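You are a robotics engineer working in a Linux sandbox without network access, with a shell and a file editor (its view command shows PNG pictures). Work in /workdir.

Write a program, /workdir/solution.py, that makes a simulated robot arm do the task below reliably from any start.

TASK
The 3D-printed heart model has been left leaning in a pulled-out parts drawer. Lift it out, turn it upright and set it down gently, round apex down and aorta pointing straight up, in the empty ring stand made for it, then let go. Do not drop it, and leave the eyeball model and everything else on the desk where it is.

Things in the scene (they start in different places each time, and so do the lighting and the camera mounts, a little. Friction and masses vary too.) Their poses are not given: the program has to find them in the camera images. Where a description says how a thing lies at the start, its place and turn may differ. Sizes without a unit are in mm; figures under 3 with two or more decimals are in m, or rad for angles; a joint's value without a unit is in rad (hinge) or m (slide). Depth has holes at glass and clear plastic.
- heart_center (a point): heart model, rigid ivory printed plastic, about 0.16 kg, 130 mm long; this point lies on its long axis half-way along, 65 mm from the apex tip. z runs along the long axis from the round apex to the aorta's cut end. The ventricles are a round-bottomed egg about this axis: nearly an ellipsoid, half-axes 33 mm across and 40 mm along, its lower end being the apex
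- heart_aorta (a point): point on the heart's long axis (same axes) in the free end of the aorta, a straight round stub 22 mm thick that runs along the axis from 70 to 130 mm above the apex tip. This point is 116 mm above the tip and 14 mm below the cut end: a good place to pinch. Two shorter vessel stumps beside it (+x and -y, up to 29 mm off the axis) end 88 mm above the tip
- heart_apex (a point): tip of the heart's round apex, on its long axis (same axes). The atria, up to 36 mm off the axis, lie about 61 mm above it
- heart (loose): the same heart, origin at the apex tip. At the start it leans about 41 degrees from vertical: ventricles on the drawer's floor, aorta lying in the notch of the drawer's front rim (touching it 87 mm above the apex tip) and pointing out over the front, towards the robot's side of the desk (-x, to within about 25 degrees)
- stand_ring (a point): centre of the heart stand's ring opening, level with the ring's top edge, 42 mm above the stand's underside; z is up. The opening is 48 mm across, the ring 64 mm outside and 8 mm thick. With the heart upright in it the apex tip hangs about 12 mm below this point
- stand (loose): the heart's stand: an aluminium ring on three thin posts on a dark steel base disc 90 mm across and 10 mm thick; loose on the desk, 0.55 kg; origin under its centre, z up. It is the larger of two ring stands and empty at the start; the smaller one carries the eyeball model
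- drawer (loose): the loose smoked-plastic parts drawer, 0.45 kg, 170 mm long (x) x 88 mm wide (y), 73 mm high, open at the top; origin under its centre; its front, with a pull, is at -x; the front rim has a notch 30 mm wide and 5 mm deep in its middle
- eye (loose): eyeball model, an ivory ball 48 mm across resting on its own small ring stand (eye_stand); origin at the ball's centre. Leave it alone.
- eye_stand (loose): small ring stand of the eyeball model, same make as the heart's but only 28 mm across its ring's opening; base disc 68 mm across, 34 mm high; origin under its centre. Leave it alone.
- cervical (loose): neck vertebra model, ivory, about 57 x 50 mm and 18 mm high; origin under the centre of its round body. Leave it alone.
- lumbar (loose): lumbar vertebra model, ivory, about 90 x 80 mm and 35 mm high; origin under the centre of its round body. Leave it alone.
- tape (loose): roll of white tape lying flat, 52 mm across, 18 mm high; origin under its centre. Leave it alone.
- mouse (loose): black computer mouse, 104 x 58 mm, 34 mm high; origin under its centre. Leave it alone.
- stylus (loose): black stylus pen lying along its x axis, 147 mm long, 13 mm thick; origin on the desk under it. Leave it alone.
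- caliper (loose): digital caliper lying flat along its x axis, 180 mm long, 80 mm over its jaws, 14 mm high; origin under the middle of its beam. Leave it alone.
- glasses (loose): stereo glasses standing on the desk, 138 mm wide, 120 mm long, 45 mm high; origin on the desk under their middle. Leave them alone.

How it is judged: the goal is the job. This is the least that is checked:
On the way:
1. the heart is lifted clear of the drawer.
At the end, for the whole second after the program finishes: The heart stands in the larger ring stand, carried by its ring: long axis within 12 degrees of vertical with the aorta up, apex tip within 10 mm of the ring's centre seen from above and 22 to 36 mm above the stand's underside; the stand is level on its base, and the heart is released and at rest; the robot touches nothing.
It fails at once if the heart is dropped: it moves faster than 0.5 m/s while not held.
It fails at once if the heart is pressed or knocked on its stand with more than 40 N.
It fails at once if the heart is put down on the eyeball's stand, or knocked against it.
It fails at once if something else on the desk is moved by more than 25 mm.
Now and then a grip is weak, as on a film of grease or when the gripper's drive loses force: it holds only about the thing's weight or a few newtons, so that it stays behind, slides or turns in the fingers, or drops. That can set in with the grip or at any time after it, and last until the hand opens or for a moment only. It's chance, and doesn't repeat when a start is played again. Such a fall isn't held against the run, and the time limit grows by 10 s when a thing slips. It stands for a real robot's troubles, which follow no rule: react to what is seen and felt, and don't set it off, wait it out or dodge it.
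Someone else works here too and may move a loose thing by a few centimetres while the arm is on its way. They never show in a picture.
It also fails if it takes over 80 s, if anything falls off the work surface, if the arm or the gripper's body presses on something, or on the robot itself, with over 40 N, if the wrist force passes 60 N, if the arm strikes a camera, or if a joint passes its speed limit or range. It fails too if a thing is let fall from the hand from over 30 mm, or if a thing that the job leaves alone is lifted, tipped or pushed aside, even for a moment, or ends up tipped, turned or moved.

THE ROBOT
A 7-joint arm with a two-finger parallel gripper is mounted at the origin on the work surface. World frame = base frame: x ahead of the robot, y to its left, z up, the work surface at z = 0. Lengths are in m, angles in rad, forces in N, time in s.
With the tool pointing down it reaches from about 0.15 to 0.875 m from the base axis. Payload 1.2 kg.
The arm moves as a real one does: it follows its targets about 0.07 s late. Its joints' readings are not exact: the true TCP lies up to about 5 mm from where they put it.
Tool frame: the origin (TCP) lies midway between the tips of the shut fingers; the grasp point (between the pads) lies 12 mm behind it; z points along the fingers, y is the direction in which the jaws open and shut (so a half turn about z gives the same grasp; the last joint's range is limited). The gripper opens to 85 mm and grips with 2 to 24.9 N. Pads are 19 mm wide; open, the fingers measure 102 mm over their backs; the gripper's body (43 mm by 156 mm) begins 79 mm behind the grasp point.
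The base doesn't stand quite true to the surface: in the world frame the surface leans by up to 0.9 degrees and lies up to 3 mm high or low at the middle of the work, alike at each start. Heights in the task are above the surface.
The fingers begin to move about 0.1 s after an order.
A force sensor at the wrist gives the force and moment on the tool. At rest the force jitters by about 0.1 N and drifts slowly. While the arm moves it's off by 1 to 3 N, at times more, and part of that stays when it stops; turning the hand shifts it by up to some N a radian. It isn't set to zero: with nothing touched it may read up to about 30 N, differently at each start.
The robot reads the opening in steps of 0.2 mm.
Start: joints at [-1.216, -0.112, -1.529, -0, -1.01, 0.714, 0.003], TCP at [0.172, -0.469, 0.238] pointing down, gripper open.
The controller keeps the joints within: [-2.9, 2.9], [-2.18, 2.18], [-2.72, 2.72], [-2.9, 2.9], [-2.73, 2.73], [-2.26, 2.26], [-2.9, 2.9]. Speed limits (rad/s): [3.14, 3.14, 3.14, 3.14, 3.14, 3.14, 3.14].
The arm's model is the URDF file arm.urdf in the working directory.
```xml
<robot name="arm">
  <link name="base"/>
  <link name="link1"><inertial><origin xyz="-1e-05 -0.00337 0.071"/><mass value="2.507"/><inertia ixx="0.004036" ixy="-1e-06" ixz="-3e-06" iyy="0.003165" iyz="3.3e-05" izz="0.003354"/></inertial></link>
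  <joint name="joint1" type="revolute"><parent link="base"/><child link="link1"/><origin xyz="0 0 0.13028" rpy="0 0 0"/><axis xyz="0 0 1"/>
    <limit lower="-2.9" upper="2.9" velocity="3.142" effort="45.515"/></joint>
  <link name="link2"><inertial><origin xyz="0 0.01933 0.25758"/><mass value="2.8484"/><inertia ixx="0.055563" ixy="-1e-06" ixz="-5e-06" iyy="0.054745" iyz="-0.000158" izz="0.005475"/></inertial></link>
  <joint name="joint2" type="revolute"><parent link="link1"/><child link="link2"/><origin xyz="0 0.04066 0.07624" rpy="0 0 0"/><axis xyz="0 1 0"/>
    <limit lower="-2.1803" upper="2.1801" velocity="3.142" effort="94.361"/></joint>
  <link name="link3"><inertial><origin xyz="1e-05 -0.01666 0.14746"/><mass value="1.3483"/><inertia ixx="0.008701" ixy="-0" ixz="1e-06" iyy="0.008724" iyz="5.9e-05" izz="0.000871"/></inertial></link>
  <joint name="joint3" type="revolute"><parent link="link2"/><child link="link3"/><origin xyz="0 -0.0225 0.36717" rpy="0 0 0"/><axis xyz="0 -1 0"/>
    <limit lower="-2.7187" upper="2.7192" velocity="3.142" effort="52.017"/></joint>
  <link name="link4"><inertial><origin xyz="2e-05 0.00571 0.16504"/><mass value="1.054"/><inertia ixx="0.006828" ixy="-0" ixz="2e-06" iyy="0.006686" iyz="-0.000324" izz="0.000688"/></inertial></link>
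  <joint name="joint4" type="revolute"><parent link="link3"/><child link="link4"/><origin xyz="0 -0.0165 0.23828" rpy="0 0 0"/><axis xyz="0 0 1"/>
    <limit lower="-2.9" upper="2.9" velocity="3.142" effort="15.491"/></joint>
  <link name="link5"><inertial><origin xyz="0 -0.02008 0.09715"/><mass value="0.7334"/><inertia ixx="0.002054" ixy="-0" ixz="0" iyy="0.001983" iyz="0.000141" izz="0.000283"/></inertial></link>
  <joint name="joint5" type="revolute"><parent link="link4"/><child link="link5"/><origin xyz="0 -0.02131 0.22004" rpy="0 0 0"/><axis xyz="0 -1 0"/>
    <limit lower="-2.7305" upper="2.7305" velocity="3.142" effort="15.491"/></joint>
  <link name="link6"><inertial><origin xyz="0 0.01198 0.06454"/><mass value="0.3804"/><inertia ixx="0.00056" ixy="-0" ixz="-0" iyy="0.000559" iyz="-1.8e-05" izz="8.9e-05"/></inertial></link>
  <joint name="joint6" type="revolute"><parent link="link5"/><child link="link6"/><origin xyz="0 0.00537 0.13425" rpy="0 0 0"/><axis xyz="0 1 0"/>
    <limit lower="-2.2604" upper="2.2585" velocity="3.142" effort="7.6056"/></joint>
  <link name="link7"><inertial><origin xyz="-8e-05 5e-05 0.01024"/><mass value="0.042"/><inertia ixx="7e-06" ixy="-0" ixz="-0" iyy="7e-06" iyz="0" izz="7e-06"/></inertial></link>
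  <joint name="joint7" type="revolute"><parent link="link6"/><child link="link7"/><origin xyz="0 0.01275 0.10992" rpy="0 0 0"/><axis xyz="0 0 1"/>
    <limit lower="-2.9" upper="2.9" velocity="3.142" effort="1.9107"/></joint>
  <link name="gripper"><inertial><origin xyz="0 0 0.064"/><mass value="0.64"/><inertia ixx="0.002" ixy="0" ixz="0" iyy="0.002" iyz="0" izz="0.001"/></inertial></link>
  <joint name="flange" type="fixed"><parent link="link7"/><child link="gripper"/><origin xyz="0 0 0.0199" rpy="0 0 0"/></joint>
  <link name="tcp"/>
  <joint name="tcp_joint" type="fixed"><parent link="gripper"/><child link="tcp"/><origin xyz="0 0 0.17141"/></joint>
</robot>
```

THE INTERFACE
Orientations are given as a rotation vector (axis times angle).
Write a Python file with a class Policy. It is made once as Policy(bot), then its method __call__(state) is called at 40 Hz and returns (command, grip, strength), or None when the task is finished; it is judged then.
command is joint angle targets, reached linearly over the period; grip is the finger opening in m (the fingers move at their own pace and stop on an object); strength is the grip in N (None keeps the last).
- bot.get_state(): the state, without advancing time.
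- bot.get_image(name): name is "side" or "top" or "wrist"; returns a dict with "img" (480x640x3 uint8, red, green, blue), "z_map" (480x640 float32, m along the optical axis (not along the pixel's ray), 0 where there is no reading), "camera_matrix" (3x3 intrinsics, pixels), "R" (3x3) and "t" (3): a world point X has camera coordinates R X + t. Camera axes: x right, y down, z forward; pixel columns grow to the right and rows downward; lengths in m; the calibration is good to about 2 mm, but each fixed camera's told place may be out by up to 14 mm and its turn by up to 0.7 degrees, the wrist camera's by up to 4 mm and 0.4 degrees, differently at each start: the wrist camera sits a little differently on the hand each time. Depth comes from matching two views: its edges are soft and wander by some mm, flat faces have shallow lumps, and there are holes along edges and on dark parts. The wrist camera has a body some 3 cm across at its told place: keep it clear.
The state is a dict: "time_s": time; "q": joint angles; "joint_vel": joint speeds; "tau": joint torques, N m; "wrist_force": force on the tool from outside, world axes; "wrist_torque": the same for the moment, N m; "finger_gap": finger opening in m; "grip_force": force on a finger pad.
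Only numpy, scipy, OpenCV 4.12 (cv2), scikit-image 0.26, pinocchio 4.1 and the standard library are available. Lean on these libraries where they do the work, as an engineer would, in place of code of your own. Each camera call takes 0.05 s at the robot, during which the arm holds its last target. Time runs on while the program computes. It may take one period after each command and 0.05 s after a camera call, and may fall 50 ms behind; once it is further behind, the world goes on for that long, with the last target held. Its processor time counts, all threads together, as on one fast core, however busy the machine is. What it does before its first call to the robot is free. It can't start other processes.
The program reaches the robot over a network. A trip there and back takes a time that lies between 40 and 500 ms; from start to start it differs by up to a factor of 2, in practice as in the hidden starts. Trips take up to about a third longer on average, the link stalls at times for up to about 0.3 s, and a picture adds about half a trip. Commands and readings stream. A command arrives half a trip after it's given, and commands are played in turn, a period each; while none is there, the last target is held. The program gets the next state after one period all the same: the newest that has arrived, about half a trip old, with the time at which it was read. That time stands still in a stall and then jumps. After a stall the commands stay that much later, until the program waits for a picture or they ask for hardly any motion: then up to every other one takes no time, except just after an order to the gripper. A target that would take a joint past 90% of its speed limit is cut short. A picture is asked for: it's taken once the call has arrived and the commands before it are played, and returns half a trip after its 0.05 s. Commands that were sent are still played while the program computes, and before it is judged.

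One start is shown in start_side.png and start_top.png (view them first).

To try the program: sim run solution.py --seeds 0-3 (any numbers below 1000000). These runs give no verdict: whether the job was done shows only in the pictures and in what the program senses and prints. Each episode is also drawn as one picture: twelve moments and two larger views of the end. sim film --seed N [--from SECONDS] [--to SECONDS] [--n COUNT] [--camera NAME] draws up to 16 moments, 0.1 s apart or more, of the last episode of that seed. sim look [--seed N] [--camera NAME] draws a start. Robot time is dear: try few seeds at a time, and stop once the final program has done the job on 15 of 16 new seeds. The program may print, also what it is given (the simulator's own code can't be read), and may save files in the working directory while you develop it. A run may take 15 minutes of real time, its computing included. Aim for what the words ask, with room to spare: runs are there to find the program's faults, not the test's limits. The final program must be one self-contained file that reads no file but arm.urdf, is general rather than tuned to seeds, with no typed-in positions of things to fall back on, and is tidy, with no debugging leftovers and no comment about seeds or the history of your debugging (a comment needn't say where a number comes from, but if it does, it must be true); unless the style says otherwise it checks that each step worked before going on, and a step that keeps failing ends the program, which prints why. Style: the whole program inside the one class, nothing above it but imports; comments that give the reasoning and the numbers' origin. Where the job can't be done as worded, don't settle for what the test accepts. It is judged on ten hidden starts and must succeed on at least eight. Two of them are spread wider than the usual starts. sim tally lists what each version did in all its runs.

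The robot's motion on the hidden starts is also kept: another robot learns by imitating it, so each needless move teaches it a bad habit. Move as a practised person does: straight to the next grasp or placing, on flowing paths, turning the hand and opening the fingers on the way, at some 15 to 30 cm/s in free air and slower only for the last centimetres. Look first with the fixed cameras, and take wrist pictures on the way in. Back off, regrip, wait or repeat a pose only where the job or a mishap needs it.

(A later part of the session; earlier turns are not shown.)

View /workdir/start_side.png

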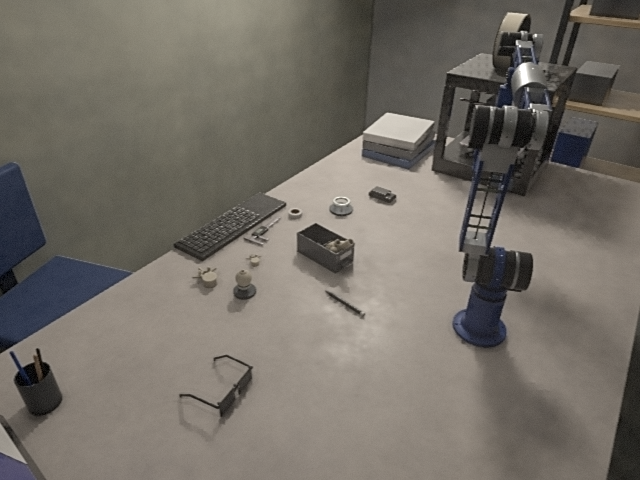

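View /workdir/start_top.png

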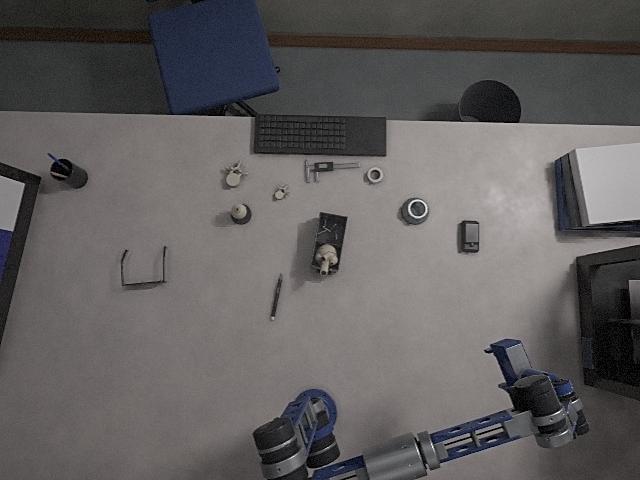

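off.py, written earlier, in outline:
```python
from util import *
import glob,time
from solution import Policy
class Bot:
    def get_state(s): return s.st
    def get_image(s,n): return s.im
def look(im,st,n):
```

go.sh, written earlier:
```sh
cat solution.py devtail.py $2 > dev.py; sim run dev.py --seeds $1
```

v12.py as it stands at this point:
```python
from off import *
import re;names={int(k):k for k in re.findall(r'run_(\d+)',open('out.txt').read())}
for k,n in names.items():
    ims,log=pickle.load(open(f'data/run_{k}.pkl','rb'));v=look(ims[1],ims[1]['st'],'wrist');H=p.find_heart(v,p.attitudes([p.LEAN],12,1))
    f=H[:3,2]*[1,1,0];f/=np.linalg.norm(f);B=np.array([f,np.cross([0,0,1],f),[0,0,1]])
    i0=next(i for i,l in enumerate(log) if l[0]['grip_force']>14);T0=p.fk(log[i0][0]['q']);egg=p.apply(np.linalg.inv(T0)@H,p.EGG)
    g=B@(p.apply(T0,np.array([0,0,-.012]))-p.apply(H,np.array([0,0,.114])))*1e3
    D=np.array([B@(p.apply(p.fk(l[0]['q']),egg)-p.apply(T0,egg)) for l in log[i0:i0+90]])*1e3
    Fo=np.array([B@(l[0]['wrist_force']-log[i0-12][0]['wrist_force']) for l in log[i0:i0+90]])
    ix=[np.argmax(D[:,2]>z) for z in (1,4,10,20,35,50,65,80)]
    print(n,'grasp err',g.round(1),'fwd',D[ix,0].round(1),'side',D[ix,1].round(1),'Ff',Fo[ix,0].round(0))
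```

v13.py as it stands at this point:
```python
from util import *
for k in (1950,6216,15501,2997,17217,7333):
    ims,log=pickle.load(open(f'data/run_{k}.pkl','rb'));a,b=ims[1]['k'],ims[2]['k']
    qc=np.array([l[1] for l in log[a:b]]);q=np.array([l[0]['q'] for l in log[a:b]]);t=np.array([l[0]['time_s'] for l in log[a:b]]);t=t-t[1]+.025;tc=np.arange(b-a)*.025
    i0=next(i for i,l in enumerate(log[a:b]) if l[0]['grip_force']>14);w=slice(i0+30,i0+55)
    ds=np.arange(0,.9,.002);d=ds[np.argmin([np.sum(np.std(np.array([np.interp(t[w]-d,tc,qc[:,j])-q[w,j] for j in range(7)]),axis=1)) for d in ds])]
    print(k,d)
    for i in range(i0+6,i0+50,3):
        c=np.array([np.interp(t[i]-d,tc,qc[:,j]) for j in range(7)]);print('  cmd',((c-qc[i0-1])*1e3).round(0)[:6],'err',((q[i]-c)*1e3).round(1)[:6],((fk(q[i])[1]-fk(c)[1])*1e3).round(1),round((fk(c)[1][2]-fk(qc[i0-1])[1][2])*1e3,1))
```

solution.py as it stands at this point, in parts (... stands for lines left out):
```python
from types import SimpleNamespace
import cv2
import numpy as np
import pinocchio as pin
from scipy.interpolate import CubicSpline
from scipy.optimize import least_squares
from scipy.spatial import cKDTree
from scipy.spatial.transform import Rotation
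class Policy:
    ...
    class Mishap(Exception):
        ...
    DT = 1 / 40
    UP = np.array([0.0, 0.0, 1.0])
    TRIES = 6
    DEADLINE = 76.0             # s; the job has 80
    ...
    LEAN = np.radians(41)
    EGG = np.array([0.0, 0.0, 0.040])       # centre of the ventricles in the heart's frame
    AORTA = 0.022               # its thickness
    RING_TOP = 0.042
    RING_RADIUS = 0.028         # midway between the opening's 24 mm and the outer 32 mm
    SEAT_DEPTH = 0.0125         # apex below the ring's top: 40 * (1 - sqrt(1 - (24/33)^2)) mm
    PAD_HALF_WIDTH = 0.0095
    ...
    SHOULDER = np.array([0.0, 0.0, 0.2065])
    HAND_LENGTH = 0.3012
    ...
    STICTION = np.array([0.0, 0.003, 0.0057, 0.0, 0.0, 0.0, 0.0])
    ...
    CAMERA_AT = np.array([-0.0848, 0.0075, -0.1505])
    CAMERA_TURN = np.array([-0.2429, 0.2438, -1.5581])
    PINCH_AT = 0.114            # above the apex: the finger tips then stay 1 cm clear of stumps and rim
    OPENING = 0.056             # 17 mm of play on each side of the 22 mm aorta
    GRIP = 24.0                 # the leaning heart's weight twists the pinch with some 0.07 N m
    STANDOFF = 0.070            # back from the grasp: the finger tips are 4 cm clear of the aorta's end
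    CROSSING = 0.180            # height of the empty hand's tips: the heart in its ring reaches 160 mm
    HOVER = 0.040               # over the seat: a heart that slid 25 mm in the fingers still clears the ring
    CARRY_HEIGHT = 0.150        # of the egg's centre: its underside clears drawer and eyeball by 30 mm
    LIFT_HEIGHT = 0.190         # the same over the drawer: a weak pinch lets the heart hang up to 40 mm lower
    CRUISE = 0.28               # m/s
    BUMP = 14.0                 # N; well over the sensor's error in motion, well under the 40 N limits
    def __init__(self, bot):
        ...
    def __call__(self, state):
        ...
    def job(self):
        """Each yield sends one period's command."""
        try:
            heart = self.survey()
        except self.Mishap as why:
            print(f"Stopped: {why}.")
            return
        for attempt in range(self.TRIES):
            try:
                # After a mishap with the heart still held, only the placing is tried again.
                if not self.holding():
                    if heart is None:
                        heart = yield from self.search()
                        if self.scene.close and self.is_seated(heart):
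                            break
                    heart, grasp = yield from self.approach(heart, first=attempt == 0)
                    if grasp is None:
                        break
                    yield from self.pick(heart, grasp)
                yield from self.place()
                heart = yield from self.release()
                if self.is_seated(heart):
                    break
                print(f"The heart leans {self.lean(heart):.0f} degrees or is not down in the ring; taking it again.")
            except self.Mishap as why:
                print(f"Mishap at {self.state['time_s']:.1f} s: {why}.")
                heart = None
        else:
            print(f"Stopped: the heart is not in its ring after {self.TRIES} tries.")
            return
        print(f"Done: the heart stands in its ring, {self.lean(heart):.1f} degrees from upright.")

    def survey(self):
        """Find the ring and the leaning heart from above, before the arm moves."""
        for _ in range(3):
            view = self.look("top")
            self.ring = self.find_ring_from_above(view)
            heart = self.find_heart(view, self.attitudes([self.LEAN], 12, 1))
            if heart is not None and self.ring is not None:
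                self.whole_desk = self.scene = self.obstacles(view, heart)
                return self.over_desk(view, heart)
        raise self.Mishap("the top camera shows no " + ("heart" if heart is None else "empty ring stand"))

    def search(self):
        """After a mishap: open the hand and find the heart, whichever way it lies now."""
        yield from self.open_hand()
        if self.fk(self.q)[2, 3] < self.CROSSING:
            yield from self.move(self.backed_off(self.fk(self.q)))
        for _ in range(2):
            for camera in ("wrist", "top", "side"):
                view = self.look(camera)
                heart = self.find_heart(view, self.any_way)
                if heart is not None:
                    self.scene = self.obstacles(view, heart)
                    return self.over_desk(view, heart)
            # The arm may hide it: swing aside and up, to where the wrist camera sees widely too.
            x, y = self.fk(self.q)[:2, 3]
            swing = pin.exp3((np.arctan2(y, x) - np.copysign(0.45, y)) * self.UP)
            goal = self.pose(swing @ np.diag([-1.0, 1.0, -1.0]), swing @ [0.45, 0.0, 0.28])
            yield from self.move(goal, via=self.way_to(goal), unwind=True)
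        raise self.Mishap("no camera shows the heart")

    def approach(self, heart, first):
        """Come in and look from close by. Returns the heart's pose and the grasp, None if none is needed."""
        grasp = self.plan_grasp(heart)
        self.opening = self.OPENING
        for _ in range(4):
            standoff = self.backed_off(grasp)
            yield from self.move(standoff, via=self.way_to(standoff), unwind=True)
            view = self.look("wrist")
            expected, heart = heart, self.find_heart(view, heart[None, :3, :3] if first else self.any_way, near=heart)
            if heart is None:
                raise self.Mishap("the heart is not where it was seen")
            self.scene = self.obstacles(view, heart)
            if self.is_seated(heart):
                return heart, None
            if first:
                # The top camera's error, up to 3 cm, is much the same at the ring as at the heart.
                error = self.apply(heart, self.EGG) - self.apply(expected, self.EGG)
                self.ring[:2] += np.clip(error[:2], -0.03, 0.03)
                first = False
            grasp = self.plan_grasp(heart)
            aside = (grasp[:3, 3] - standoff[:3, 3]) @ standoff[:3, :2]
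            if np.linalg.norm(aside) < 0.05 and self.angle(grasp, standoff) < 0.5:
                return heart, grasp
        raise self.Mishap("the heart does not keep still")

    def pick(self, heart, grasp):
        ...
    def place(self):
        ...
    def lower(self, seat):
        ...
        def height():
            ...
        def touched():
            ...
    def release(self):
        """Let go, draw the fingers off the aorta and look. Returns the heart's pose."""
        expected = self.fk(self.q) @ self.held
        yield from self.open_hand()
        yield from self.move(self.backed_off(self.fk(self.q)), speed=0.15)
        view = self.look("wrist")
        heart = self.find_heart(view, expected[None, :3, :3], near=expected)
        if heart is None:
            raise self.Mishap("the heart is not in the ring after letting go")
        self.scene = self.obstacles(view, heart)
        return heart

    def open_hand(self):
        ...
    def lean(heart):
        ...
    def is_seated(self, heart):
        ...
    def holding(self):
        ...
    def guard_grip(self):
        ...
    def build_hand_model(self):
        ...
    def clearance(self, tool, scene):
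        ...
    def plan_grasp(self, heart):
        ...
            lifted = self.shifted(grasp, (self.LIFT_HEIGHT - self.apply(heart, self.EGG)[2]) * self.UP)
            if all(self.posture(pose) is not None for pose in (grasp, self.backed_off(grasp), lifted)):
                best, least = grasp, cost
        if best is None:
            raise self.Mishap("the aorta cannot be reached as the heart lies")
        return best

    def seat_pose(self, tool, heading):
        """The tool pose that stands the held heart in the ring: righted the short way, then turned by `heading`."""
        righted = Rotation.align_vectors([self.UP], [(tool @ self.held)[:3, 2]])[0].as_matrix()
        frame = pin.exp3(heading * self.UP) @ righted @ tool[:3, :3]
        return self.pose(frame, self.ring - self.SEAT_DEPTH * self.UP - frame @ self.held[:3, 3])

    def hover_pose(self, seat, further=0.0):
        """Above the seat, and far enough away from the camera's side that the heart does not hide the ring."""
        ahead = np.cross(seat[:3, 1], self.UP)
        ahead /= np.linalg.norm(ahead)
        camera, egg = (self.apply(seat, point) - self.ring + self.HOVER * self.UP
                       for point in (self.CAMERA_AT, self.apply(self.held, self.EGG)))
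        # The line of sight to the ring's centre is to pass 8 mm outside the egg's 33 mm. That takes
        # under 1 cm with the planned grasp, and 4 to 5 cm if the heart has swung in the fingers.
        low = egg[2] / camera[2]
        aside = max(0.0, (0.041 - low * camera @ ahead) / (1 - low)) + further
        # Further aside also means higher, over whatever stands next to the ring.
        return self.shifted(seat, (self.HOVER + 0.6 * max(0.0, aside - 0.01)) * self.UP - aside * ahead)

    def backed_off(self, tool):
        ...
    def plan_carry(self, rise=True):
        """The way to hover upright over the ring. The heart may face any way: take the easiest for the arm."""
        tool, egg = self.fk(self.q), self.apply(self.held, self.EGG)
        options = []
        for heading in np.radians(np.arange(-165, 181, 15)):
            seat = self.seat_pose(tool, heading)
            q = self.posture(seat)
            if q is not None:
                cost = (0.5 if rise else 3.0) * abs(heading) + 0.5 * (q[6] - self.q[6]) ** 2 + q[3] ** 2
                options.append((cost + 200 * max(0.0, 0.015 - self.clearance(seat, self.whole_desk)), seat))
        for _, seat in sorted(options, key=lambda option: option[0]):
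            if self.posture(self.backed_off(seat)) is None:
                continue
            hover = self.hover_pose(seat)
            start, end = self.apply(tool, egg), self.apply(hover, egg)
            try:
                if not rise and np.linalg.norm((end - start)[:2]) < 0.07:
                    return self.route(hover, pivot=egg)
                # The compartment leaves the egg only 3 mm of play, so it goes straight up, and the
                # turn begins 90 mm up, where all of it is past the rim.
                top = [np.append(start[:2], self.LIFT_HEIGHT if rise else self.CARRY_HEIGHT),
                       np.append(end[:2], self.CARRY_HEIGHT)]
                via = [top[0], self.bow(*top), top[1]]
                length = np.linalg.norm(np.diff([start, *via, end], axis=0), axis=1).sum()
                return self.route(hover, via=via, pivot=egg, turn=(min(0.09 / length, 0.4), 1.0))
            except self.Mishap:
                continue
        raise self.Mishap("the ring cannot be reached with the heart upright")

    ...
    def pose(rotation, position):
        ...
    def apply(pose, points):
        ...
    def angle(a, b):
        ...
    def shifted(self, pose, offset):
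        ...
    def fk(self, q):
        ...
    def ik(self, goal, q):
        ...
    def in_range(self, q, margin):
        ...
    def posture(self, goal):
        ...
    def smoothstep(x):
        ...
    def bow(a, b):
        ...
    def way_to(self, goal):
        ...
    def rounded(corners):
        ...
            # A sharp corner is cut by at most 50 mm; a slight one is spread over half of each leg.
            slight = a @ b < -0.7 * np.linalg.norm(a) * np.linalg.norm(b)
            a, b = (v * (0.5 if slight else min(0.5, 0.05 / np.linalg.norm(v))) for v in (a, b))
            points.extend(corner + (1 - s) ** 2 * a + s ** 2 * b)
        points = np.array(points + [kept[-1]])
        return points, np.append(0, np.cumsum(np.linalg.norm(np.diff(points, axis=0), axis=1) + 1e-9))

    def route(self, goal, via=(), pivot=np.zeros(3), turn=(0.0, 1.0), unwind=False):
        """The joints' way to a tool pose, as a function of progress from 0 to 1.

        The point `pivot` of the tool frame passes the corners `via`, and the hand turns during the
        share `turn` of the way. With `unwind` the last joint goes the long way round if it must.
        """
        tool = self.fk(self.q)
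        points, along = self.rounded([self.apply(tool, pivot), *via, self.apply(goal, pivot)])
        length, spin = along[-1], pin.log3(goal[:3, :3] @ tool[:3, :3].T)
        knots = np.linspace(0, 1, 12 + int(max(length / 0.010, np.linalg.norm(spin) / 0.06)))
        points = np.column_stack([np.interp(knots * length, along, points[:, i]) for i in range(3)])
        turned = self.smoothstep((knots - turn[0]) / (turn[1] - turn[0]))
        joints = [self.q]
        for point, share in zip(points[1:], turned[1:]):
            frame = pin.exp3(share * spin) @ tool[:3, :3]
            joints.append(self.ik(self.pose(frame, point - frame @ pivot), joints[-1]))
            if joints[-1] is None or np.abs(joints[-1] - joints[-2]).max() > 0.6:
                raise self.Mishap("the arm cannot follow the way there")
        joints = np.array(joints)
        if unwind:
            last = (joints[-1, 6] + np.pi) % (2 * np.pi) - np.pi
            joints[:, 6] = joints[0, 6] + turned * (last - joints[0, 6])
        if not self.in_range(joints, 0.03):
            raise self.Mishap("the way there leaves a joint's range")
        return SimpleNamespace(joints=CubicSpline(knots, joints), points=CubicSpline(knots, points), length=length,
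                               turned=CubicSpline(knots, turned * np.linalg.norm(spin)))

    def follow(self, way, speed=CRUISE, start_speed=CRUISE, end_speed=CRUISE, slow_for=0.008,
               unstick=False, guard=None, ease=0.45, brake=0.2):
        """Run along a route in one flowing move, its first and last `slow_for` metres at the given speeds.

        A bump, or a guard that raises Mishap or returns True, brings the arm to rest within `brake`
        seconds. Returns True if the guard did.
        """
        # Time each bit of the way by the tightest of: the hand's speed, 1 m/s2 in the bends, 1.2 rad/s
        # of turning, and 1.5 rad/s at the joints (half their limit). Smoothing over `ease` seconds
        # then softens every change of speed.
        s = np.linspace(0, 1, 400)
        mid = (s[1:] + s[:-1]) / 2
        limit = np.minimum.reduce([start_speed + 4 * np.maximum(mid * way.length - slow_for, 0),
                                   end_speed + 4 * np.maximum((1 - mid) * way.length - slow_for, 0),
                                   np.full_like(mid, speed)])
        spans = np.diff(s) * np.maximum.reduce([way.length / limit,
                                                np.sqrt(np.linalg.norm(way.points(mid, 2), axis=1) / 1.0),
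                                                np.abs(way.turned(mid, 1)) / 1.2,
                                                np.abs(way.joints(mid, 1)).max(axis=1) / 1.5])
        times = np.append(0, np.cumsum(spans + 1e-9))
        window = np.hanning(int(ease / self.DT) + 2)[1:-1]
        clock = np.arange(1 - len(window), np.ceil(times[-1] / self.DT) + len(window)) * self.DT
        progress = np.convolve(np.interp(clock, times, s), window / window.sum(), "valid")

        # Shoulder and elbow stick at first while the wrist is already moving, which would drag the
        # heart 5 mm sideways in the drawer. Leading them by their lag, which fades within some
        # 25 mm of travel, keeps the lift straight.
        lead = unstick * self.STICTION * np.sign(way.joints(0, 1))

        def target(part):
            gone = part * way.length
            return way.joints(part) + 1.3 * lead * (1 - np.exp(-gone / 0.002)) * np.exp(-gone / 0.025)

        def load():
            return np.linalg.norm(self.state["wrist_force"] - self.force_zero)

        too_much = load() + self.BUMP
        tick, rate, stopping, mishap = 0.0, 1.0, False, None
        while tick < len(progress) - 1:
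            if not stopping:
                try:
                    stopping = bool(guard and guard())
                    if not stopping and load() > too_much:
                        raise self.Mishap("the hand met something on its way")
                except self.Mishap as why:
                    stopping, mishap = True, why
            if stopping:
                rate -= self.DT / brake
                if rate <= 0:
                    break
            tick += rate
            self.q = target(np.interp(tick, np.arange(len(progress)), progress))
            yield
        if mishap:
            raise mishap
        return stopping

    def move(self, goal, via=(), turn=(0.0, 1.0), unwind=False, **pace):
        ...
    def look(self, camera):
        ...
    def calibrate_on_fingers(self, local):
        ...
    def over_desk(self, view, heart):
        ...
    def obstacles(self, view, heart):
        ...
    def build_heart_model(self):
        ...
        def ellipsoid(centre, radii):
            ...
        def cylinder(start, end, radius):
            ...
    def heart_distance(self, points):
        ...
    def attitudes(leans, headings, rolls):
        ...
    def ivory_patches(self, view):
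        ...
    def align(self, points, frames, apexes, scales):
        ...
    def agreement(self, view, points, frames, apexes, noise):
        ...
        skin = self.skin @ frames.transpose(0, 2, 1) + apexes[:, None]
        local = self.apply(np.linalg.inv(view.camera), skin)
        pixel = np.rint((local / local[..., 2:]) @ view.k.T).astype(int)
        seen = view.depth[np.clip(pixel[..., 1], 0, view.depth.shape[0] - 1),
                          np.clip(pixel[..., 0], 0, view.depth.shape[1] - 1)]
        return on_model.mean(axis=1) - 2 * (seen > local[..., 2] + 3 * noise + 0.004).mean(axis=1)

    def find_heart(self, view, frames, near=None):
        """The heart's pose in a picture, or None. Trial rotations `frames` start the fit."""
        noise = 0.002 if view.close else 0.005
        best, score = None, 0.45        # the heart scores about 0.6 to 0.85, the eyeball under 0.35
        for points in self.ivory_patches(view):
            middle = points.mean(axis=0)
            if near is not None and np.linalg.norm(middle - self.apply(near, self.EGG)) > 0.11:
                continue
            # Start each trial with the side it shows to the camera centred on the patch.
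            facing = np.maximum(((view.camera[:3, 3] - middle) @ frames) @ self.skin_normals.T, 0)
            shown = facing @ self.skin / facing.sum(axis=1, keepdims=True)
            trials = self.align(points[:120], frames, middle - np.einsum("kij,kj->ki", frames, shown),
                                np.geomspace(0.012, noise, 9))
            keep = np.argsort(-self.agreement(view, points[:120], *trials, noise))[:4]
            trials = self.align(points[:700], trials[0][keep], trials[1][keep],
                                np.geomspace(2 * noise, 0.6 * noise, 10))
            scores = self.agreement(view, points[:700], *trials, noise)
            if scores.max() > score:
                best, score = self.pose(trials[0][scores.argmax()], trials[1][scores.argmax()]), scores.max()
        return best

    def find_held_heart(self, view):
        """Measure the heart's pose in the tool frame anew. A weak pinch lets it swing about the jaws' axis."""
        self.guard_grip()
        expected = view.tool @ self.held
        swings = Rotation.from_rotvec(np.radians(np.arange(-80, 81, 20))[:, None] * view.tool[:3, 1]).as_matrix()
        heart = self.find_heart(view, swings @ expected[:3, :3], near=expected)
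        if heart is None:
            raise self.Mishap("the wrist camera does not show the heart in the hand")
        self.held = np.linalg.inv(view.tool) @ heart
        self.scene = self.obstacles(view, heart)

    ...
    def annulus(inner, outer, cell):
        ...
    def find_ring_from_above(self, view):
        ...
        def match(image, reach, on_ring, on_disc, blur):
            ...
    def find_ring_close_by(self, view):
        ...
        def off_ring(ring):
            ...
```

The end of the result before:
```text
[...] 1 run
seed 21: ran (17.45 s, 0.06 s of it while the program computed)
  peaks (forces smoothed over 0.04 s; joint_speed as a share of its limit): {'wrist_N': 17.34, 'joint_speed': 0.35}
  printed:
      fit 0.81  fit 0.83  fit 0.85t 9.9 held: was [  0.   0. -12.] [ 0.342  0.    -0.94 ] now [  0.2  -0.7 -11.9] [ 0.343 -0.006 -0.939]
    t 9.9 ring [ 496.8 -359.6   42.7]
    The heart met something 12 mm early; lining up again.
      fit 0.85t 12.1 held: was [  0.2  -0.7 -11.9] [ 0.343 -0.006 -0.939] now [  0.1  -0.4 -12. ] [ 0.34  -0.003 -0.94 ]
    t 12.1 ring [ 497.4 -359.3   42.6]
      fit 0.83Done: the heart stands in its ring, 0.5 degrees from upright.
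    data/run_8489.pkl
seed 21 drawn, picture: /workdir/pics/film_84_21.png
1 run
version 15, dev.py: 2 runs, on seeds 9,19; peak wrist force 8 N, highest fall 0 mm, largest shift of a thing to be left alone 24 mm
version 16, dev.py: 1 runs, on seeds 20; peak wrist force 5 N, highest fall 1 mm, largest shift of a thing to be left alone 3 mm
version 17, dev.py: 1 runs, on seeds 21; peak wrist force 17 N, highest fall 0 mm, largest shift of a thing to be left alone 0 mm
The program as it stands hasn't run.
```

```bash
cd /workdir; cat > v14.py <<'E'
from off import *
ims,log=pickle.load(open('data/run_5587.pkl','rb'));T=[]
oa=p.agreement
def ag(*a):
    r=oa(*a);print('   ',len(a[1]),np.sort(r)[-3:]);return r
p.agreement=ag
for im in ims[1:4]+ims[-1:]:
    v=look(im,im['st'],'wrist');red,blue=v.colour[...,0],v.colour[...,2]
    m=v.valid&(red>1.04*blue)&(red>.27)&(v.height>.018)&(v.height<.26);o=im['img'][...,::-1].copy();o2=o.copy();o2[m]=(0,0,255);T.append(np.vstack([o[100:420,180:480],o2[100:420,180:480]]))
    print([len(x) for x in p.ivory_patches(v)],desc(p.find_heart(v,anyw)))
cv2.imwrite('a.png',cv2.resize(np.hstack(T),None,fx=1.5,fy=1.5))
E
python v14.py
```

View /workdir/a.png

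```text
    120 [0.0978 0.1122 0.1175]
    700 [0.1034 0.1114 0.1232]
    120 [0.8809 0.881  0.881 ]
    700 [0.8593 0.8593 0.8593]
[2940, 5997] (array([518.2, -25. ,  96.1]), array([ 41.8, -34.1,  -0.3]))
    120 [0.8372 0.8469 0.8689]
    700 [0.8759 0.8759 0.8759]
[2731] (array([440.1, 329.8, 181.6]), array([  40. ,  147.6, -178.6]))
    120 [0.8663 0.8749 0.8808]
    700 [0.8617 0.8617 0.8617]
[2759] (array([438.8, 330.6, 183.6]), array([  39.9,  146.9, -179.6]))
    120 [0.6979 0.7013 0.7168]
    700 [0.6883 0.6883 0.6883]
[3318] (array([445.3, 330. , 144.6]), array([  3.5, -10. ,  24. ]))
```

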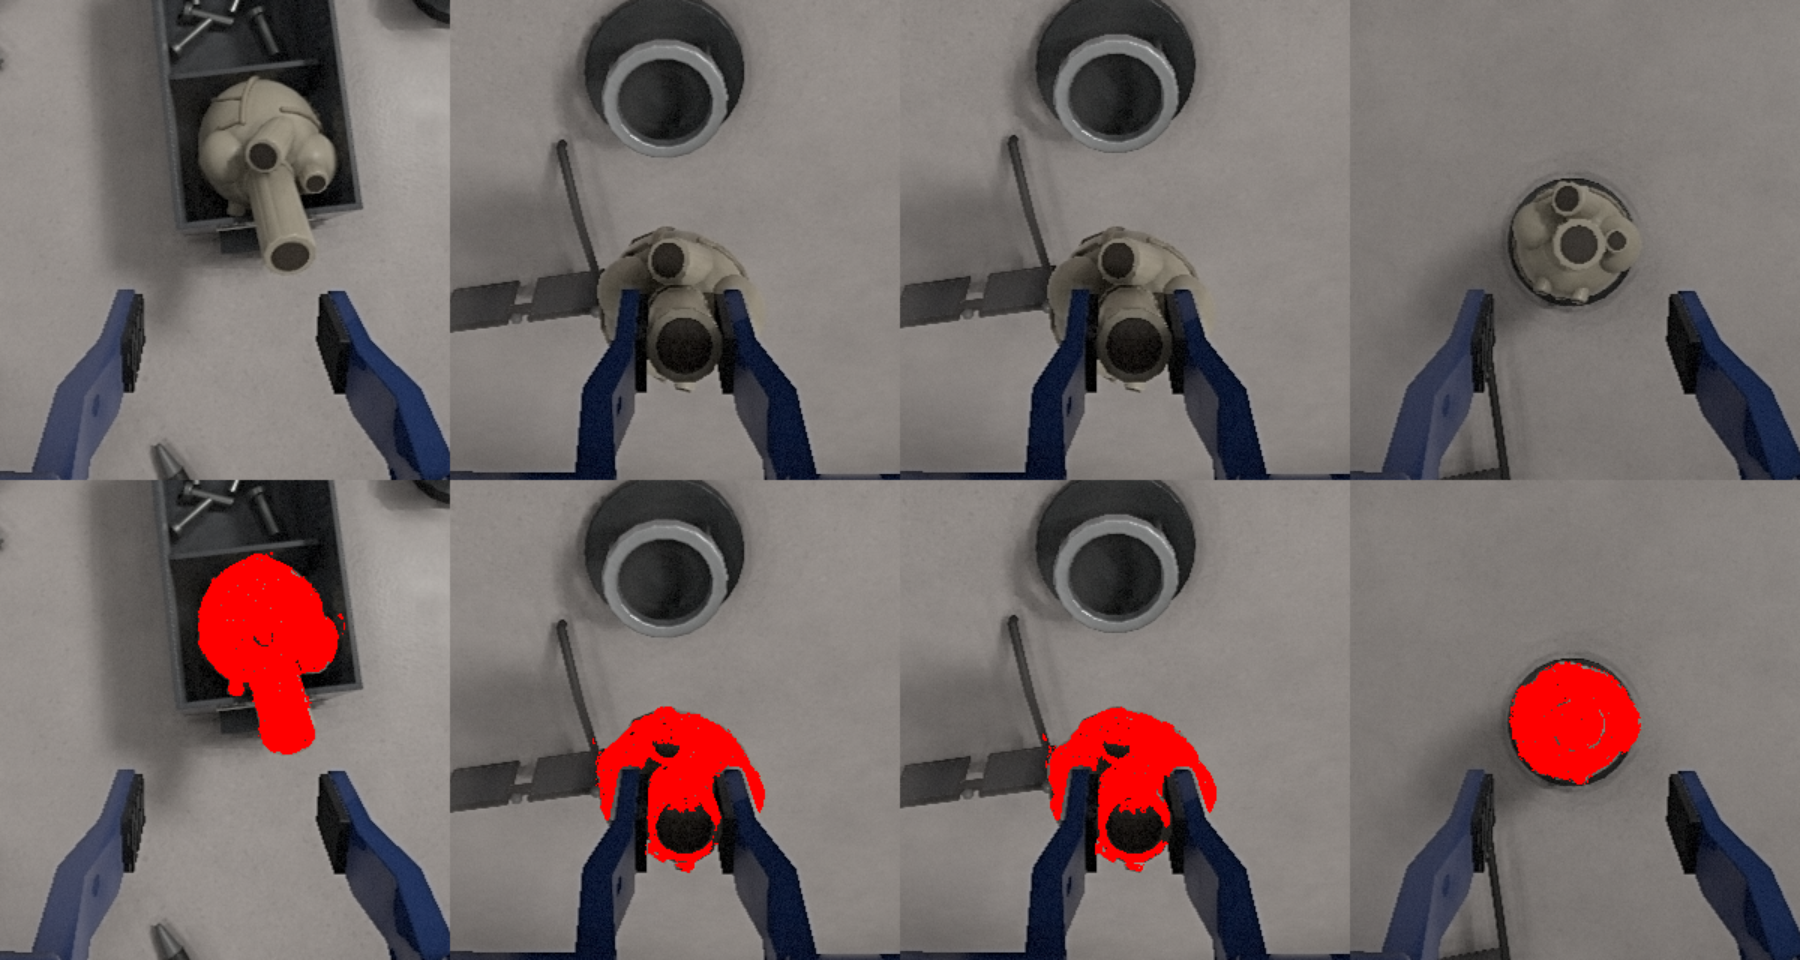

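```bash
cd /workdir; cp solution.py keep.py; cat > edit7.py <<'E'
s=open('solution.py').read()
def between(a,b,new):
    global s
    i=s.index(a);j=s.index(b,i);s=s[:i]+new+s[j:]
def rep(a,b):
    global s
    assert s.count(a)==1,a
    s=s.replace(a,b)
rep("self.find_heart(view, self.attitudes([self.LEAN], 12, 1))","self.find_heart(view, frames=self.attitudes([self.LEAN], 12, 1))")
rep("heart = self.find_heart(view, self.any_way)","heart = self.find_heart(view)")
rep("self.find_heart(view, heart[None, :3, :3] if first else self.any_way, near=heart)","self.find_heart(view, near=heart)")
rep("self.find_heart(view, expected[None, :3, :3], near=expected)","self.find_heart(view, near=expected)")
between("    def find_heart(","        noise =",'''    def find_heart(self, view, near=None, frames=None):
        """The heart's pose in a picture, or None.

        A fit from one guess can lock on to a wrong roll, so it starts from trial rotations all round,
        or from `frames`, as well as from the expected pose `near`.
        """
        frames = self.any_way if frames is None else frames
        if near is not None:
            frames = np.concatenate([near[None, :3, :3], frames])
''')
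between("        expected = view.tool @ self.held\n        swings","        if heart is None:\n            raise self.Mishap(\"the wrist camera does","        heart = self.find_heart(view, near=view.tool @ self.held)\n")
rep("anew. A weak pinch lets it swing about the jaws' axis.","anew: a weak pinch lets it slide and swing.")
between("    def seat_pose","    def hover_pose",'''    def righting(self, tool):
        """The rotation vector that stands the held heart upright the short way."""
        return Rotation.align_vectors([self.UP], [(tool @ self.held)[:3, 2]])[0].as_rotvec()

    def seat_pose(self, tool, heading):
        """The tool pose that stands the held heart in the ring: righted, then turned by `heading`."""
        frame = pin.exp3(heading * self.UP) @ pin.exp3(self.righting(tool)) @ tool[:3, :3]
        return self.pose(frame, self.ring - self.SEAT_DEPTH * self.UP - frame @ self.held[:3, 3])

''')
between("            try:\n                if not rise and","        raise self.Mishap(\"the ring cannot",'''            # The compartment leaves the egg only 3 mm of play, so the egg goes straight up, and swings
            # towards the ring from 90 mm up, where all of it is past the rim.
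            top = [np.append(start[:2], self.LIFT_HEIGHT if rise else self.CARRY_HEIGHT),
                   np.append(end[:2], self.CARRY_HEIGHT)]
            via = [top[0], self.bow(*top), top[1]]
            length = np.linalg.norm(np.diff([start, *via, end], axis=0), axis=1).sum()
            ways = [dict(via=via, turn=(min(0.09 / length, 0.4), 1.0))]
            if not rise and np.linalg.norm((end - start)[:2]) < 0.07:
                ways.insert(0, {})
            elif rise and self.lean(tool @ self.held) < 55:
                # Best is to right the heart about its egg as the lift begins. It then hangs under the
                # pinch, and even a weak one does not let it lean on the drawer's wall and drag that along.
                ways.insert(0, dict(ways[0], tip=self.righting(tool), tip_within=0.05))
            for way in ways:
                try:
                    return self.route(hover, pivot=egg, **way)
                except self.Mishap:
                    continue
''')
between("    def route(","            joints.append(",'''    def route(self, goal, via=(), pivot=np.zeros(3), turn=(0.0, 1.0), tip=np.zeros(3), tip_within=1.0, unwind=False):
        """The joints' way to a tool pose, as a function of progress from 0 to 1.

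        The point `pivot` of the tool frame passes the corners `via`. The hand makes the rotation `tip`
        within the first `tip_within` metres, and the rest of its turn during the share `turn` of the
        way. With `unwind` the last joint goes the long way round if it must.
        """
        tool = self.fk(self.q)
        points, along = self.rounded([self.apply(tool, pivot), *via, self.apply(goal, pivot)])
        length, spin = along[-1], pin.log3(goal[:3, :3] @ (pin.exp3(tip) @ tool[:3, :3]).T)
        knots = np.linspace(0, 1, 12 + int(max(length / 0.006, np.linalg.norm(spin) / 0.06)))
        points = np.column_stack([np.interp(knots * length, along, points[:, i]) for i in range(3)])
        tipped = self.smoothstep(knots * length / tip_within)
        turned = self.smoothstep((knots - turn[0]) / (turn[1] - turn[0]))
        joints = [self.q]
        for point, early, late in zip(points[1:], tipped[1:], turned[1:]):
            frame = pin.exp3(late * spin) @ pin.exp3(early * tip) @ tool[:3, :3]
''')
rep("turned=CubicSpline(knots, turned * np.linalg.norm(spin)))","turned=CubicSpline(knots, tipped * np.linalg.norm(tip) + turned * np.linalg.norm(spin)))")
rep("np.sign(way.joints(0, 1))","np.sign(way.joints(min(1.0, 0.01 / way.length)) - way.joints(0))")
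open('solution.py','w').write(s)
E
python edit7.py; sed -i 's/p.find_heart(v,p.attitudes/p.find_heart(v,frames=p.attitudes/' v12.py;  awk 'length>120' solution.py; python kin.py;  sh go.sh 19,3,5 | tee out.txt; sh go.sh 9,19 inj_weak.py | grep -v drawn; sim tally | tail -3
```

```text
drawer {('ok', 20): 250} [ 8.325 11.575] 2.1657191480947935 [[0.003  0.0127]
 [0.0052 0.0181]]
lying {('ok', 35): 104, ('ok', 50): 90, ('ok', 62): 22, ('appr', "the way there leaves a joint's range"): 3, ('plan', 'the aorta cannot be reached as the heart lies'): 16, ('ok', 74): 12, ('appr', 'the arm cannot follow the way there'): 3} [ 7.6375 10.075 ] 1.861135709118793 [[0.0021 0.0151]
 [0.0165 0.0423]]
turned {('ok', 60): 118, ('ok', 9): 132} [ 9.425 12.9  ] 2.1377037997726855 [[0.0032 0.0134]
 [0.0043 0.0196]]
seed 19: ran (15.17 s, 0.23 s of it while the program computed)
  peaks (forces smoothed over 0.04 s; joint_speed as a share of its limit): {'wrist_N': 7.05, 'joint_speed': 0.51}
  printed:
      fit 0.72  fit 0.85  fit 0.86t 9.4 held: was [  0.  -0. -12.] [ 0.342  0.    -0.94 ] now [ -0.4  -0.  -11.2] [ 0.348  0.006 -0.938]
    t 9.4 ring [448.8 329.2  42.2]
      fit 0.85Done: the heart stands in its ring, 0.4 degrees from upright.
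    data/run_5587.pkl
seed 3: ran (15.07 s, 0.23 s of it while the program computed)
  peaks (forces smoothed over 0.04 s; joint_speed as a share of its limit): {'wrist_N': 7.3, 'joint_speed': 0.53}; upsets: ['stand was moved 25 mm at 7.9 s']
  printed:
      fit 0.78  fit 0.84  fit 0.83t 9.1 held: was [  0.  -0. -12.] [ 0.342  0.    -0.94 ] now [  0.2   0.2 -11.8] [ 0.337  0.003 -0.941]
    t 9.1 ring [457.  391.7  43.8]
      fit 0.82Done: the heart stands in its ring, 0.4 degrees from upright.
    data/run_6216.pkl
seed 5: ran (16.72 s, 0.24 s of it while the program computed)
  peaks (forces smoothed over 0.04 s; joint_speed as a share of its limit): {'wrist_N': 6.97, 'joint_speed': 0.49}
  printed:
      fit 0.34  fit 0.71  fit 0.85  fit 0.85t 11.0 held: was [  0.  -0. -12.] [ 0.342  0.    -0.94 ] now [ -1.4   0.2 -11. ] [ 0.338  0.011 -0.941]
    t 11.0 ring [ 577.8 -266.5   40.6]
      fit 0.83Done: the heart stands in its ring, 0.9 degrees from upright.
    data/run_2997.pkl
seed 3 drawn, picture: /workdir/pics/film_87_3.png
seed 5 drawn, picture: /workdir/pics/film_87_5.png
seed 19 drawn, picture: /workdir/pics/film_87_19.png
3 run
seed 9: ran (14.81 s, 0.23 s of it while the program computed)
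  peaks (forces smoothed over 0.04 s; joint_speed as a share of its limit): {'wrist_N': 6.45, 'joint_speed': 0.58}; upsets: ['stand was moved 22 mm at 8.7 s']
  printed:
      fit 0.80  fit 0.82  fit 0.83t 9.1 held: was [  0.  -0. -12.] [ 0.342 -0.    -0.94 ] now [-0.9 -0.1 -8.9] [ 0.362 -0.003 -0.932]
    t 9.1 ring [ 546.3 -351.6   43.4]
      fit 0.83Done: the heart stands in its ring, 0.6 degrees from upright.
    data/run_6843.pkl
seed 19: ran (15.13 s, 0.23 s of it while the program computed)
  peaks (forces smoothed over 0.04 s; joint_speed as a share of its limit): {'wrist_N': 6.91, 'joint_speed': 0.5}
  printed:
      fit 0.72  fit 0.85  fit 0.83t 9.4 held: was [  0.  -0. -12.] [ 0.342  0.    -0.94 ] now [-1.2 -0.1 -6.4] [ 0.412 -0.001 -0.911]
    t 9.4 ring [449.4 330.1  42.1]
      fit 0.85Done: the heart stands in its ring, 0.5 degrees from upright.
    data/run_5587.pkl
2 run
version 18, dev.py: 3 runs, on seeds 3,5,19; peak wrist force 7 N, highest fall 0 mm, largest shift of a thing to be left alone 8 mm
version 19, dev.py: 2 runs, on seeds 9,19; peak wrist force 7 N, highest fall 0 mm, largest shift of a thing to be left alone 10 mm
The program as it stands hasn't run.
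```

```bash
cd /workdir; sed -i 's/(1,4,10,20,35,50,65,80)/(1,3,6,10,15,20,27,35,50,65)/' v12.py; python v12.py; sed -i 's/for k in (1950.*/for k in (6216,2997):/; s/range(i0+6,i0+50,3)/range(i0+14,i0+70,3)/; s/slice(i0+30,i0+55)/slice(i0+25,i0+70)/' v13.py; python v13.py
```

```text
5587 grasp err [ 0.1 -0.2  0.1] fwd [ 1.7  2.8  3.   2.9  2.3  1.5  0.1 -1.  -4.2 -2.5] side [-0.4 -2.  -1.7 -1.4 -1.5 -1.6 -2.1 -2.7  6.4  4. ] Ff [-1. -0.  0.  2. -1. -1.  0.  2.  0.  1.]
6216 grasp err [-0.1 -0.1  0.4] fwd [ 2.8  3.9  4.   4.   3.4  1.8 -0.6 -2.3 -5.4  0.8] side [ 0.1  0.6  0.4  0.6  1.   1.3 -1.2 -0.3 -5.8 -5.1] Ff [ 0.  0.  0.  2.  1. -0.  2. -1. -4.  2.]
2997 grasp err [ 1.3 -1.8  0.1] fwd [ -0.4   0.1   0.4   0.3  -0.3  -1.1  -2.3  -3.1 -11.1  -3.5] side [2.7 2.7 2.7 2.7 2.7 3.3 3.  2.1 9.6 9.8] Ff [ 1. -0.  1. -1. -1.  0.  1. -1. -5.  0.]
6216 0.432
  cmd [0. 0. 0. 0. 0. 0.] err [ 0.5 -0.1  0.1  0.1  0.1 -0.1] [0.1 0.2 0.1] 0.0
  cmd [-0.  0.  0. -0. -0.  0.] err [ 0.5 -0.1  0.1  0.1  0.1 -0.1] [0.1 0.2 0.1] 0.0
  cmd [ 0.  0.  1. -0. -0.  0.] err [ 0.4 -0.1 -0.7  0.1  0.4 -0.1] [-0.1  0.3 -0.3] 0.4
  cmd [ 0.  1.  4. -1. -1.  1.] err [-0.1  0.  -3.2  0.7  0.7 -0.9] [-0.9  0.3 -1.8] 1.8
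  cmd [ 3.  5. 13. -5. -6.  4.] err [-0.1  1.2 -4.4 -0.5 -0.5 -0.4] [-2.2  0.3 -3.5] 4.3
  cmd [ 15.  23.  45. -27. -23.  16.] err [-1.8  3.3 -3.5 -3.2 -4.8  2.6] [-4.7 -0.8 -5.1] 9.3
  cmd [ 39.  62. 100. -64. -53.  37.] err [-2.   4.1 -3.3 -2.8 -4.9  2.6] [-4.8 -1.  -5.3] 14.9
  cmd [  73.  123.  183. -113.  -98.   69.] err [-2.9  3.7 -3.1 -1.6 -4.5  2.6] [-4.5 -1.3 -4.7] 21.8
  cmd [ 105.  194.  274. -157. -147.  104.] err [-3.5  3.  -3.2 -0.2 -3.1  1.9] [-3.6 -1.5 -3.9] 28.2
  cmd [ 141.  282.  385. -202. -208.  147.] err [-3.9  2.5 -2.8  1.6 -0.8  0.4] [-2.  -1.3 -3. ] 35.2
  cmd [ 177.  386.  513. -244. -279.  196.] err [-3.3  2.8 -1.9  6.5 -0.5 -0.9] [-1.   0.9 -2.6] 42.5
  cmd [ 205.  483.  632. -276. -343.  243.] err [-2.   2.5 -3.   6.4  4.9 -0.8] [ 0.7  1.5 -2.8] 48.7
  cmd [ 228.  569.  734. -303. -372.  317.] err [-2.5  2.2 -3.8  6.3 10.8  3. ] [ 1.7  1.2 -2.9] 54.7
  cmd [ 251.  652.  829. -332. -348.  451.] err [ -4.   -2.5 -11.    8.4   8.2 -12.9] [ 2.4  1.1 -5.1] 63.2
  cmd [ 257.  666.  858. -339. -329.  510.] err [  3.1   2.7 -10.7   9.8  10.7 -19.5] [ 5.3  5.6 -8.7] 73.6
  cmd [ 257.  652.  876. -340. -316.  555.] err [ 3.3  7.9 -6.5  7.3 -0.3 -4.5] [-1.6  4.6 -8. ] 93.4
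  cmd [ 257.  639.  894. -342. -299.  601.] err [-0.7  8.4 -6.2  7.1  3.5 -8.3] [ 1.3  2.2 -8.6] 112.4
  cmd [ 259.  627.  910. -343. -280.  649.] err [-3.   7.5 -5.2  5.3  1.5 -8.6] [ 1.2  0.3 -7.6] 130.8
  cmd [ 267.  616.  922. -343. -265.  688.] err [ -3.7   6.9  -4.7   5.1   0.7 -10.2] [ 1.6 -0.2 -7.2] 146.3
2997 0.406
  cmd [0. 0. 0. 0. 0. 0.] err [ 1.2 -0.1  0.2  0.5  0.6 -0.3] [-0.3  0.9  0.2] 0.0
  cmd [ 0.  0.  0.  0. -0.  0.] err [ 0.7 -0.1  0.1  0.5  0.6 -0.3] [-0.2  0.7  0.2] 0.0
  cmd [-0.  0.  1.  0. -0.  0.] err [ 0.2 -0.3 -1.2  0.4  1.1 -0.6] [-0.2  0.3 -0.5] 0.6
  cmd [-1.  2.  7.  2. -2.  2.] err [-0.4 -0.  -4.1  0.4  1.  -1.1] [-0.8 -1.  -2.3] 2.6
  cmd [-8.  6. 19. 13. -8.  6.] err [-1.5  1.1 -4.9  2.7 -1.1  0.2] [-1.9 -2.5 -3.9] 5.8
  cmd [-26.  17.  44.  39. -19.  14.] err [-1.8  1.8 -4.3  4.  -1.9  0.7] [-2.4 -2.5 -4.2] 9.8
  cmd [-68.  50. 100.  99. -46.  32.] err [-1.2  2.2 -3.8  3.4 -2.3  1. ] [-2.6 -2.3 -4. ] 16.4
  cmd [-120.   99.  174.  169.  -82.   58.] err [-0.2  1.8 -3.7  1.3 -1.9  0.7] [-2.2 -1.9 -3.4] 23.3
  cmd [-171.  157.  253.  234. -123.   87.] err [ 0.3  1.1 -3.7 -0.8 -0.9  0.3] [-1.5 -1.7 -2.8] 29.8
  cmd [-233.  240.  360.  308. -181.  128.] err [-0.   0.8 -3.5 -2.7 -0.4 -0. ] [-0.7 -2.  -2.3] 37.5
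  cmd [-273.  303.  438.  353. -224.  158.] err [-0.3  1.  -3.1 -2.9 -0.2 -1. ] [-0.2 -1.8 -2.2] 42.5
  cmd [-320.  390.  544.  406. -283.  199.] err [-0.8  1.7 -2.2 -2.2  0.9 -4.2] [ 1.2 -0.8 -2.2] 49.0
  cmd [-373.  499.  673.  465. -340.  270.] err [-0.2 -0.7 -5.5 -2.8  8.6  0.5] [ 1.6 -0.5 -2.2] 57.3
  cmd [-405.  565.  757.  504. -342.  365.] err [ -7.2  -3.6 -14.5 -14.4  14.4 -21.9] [10.6 -4.6 -7.5] 69.0
  cmd [-406.  557.  772.  506. -341.  389.] err [-10.8   5.4  -6.4 -10.7   3.9  -8.7] [ 6.7 -7.6 -7.3] 82.0
  cmd [-406.  545.  795.  508. -335.  430.] err [-6.6  7.6 -6.2 -8.3  1.7 -6.4] [ 3.8 -5.6 -8. ] 102.2
  cmd [-406.  534.  816.  510. -324.  472.] err [-3.8  7.1 -5.4 -5.5  1.5 -7.4] [ 2.9 -2.9 -7.3] 121.5
  cmd [-409.  525.  830.  512. -316.  504.] err [-2.9  6.5 -5.1 -4.3  0.4 -8.3] [ 2.5 -2.1 -6.8] 135.5
  cmd [-423.  510.  846.  512. -310.  540.] err [-1.5  5.9 -4.4 -1.7 -0.  -9.7] [ 2.  -0.3 -6.1] 153.4
```

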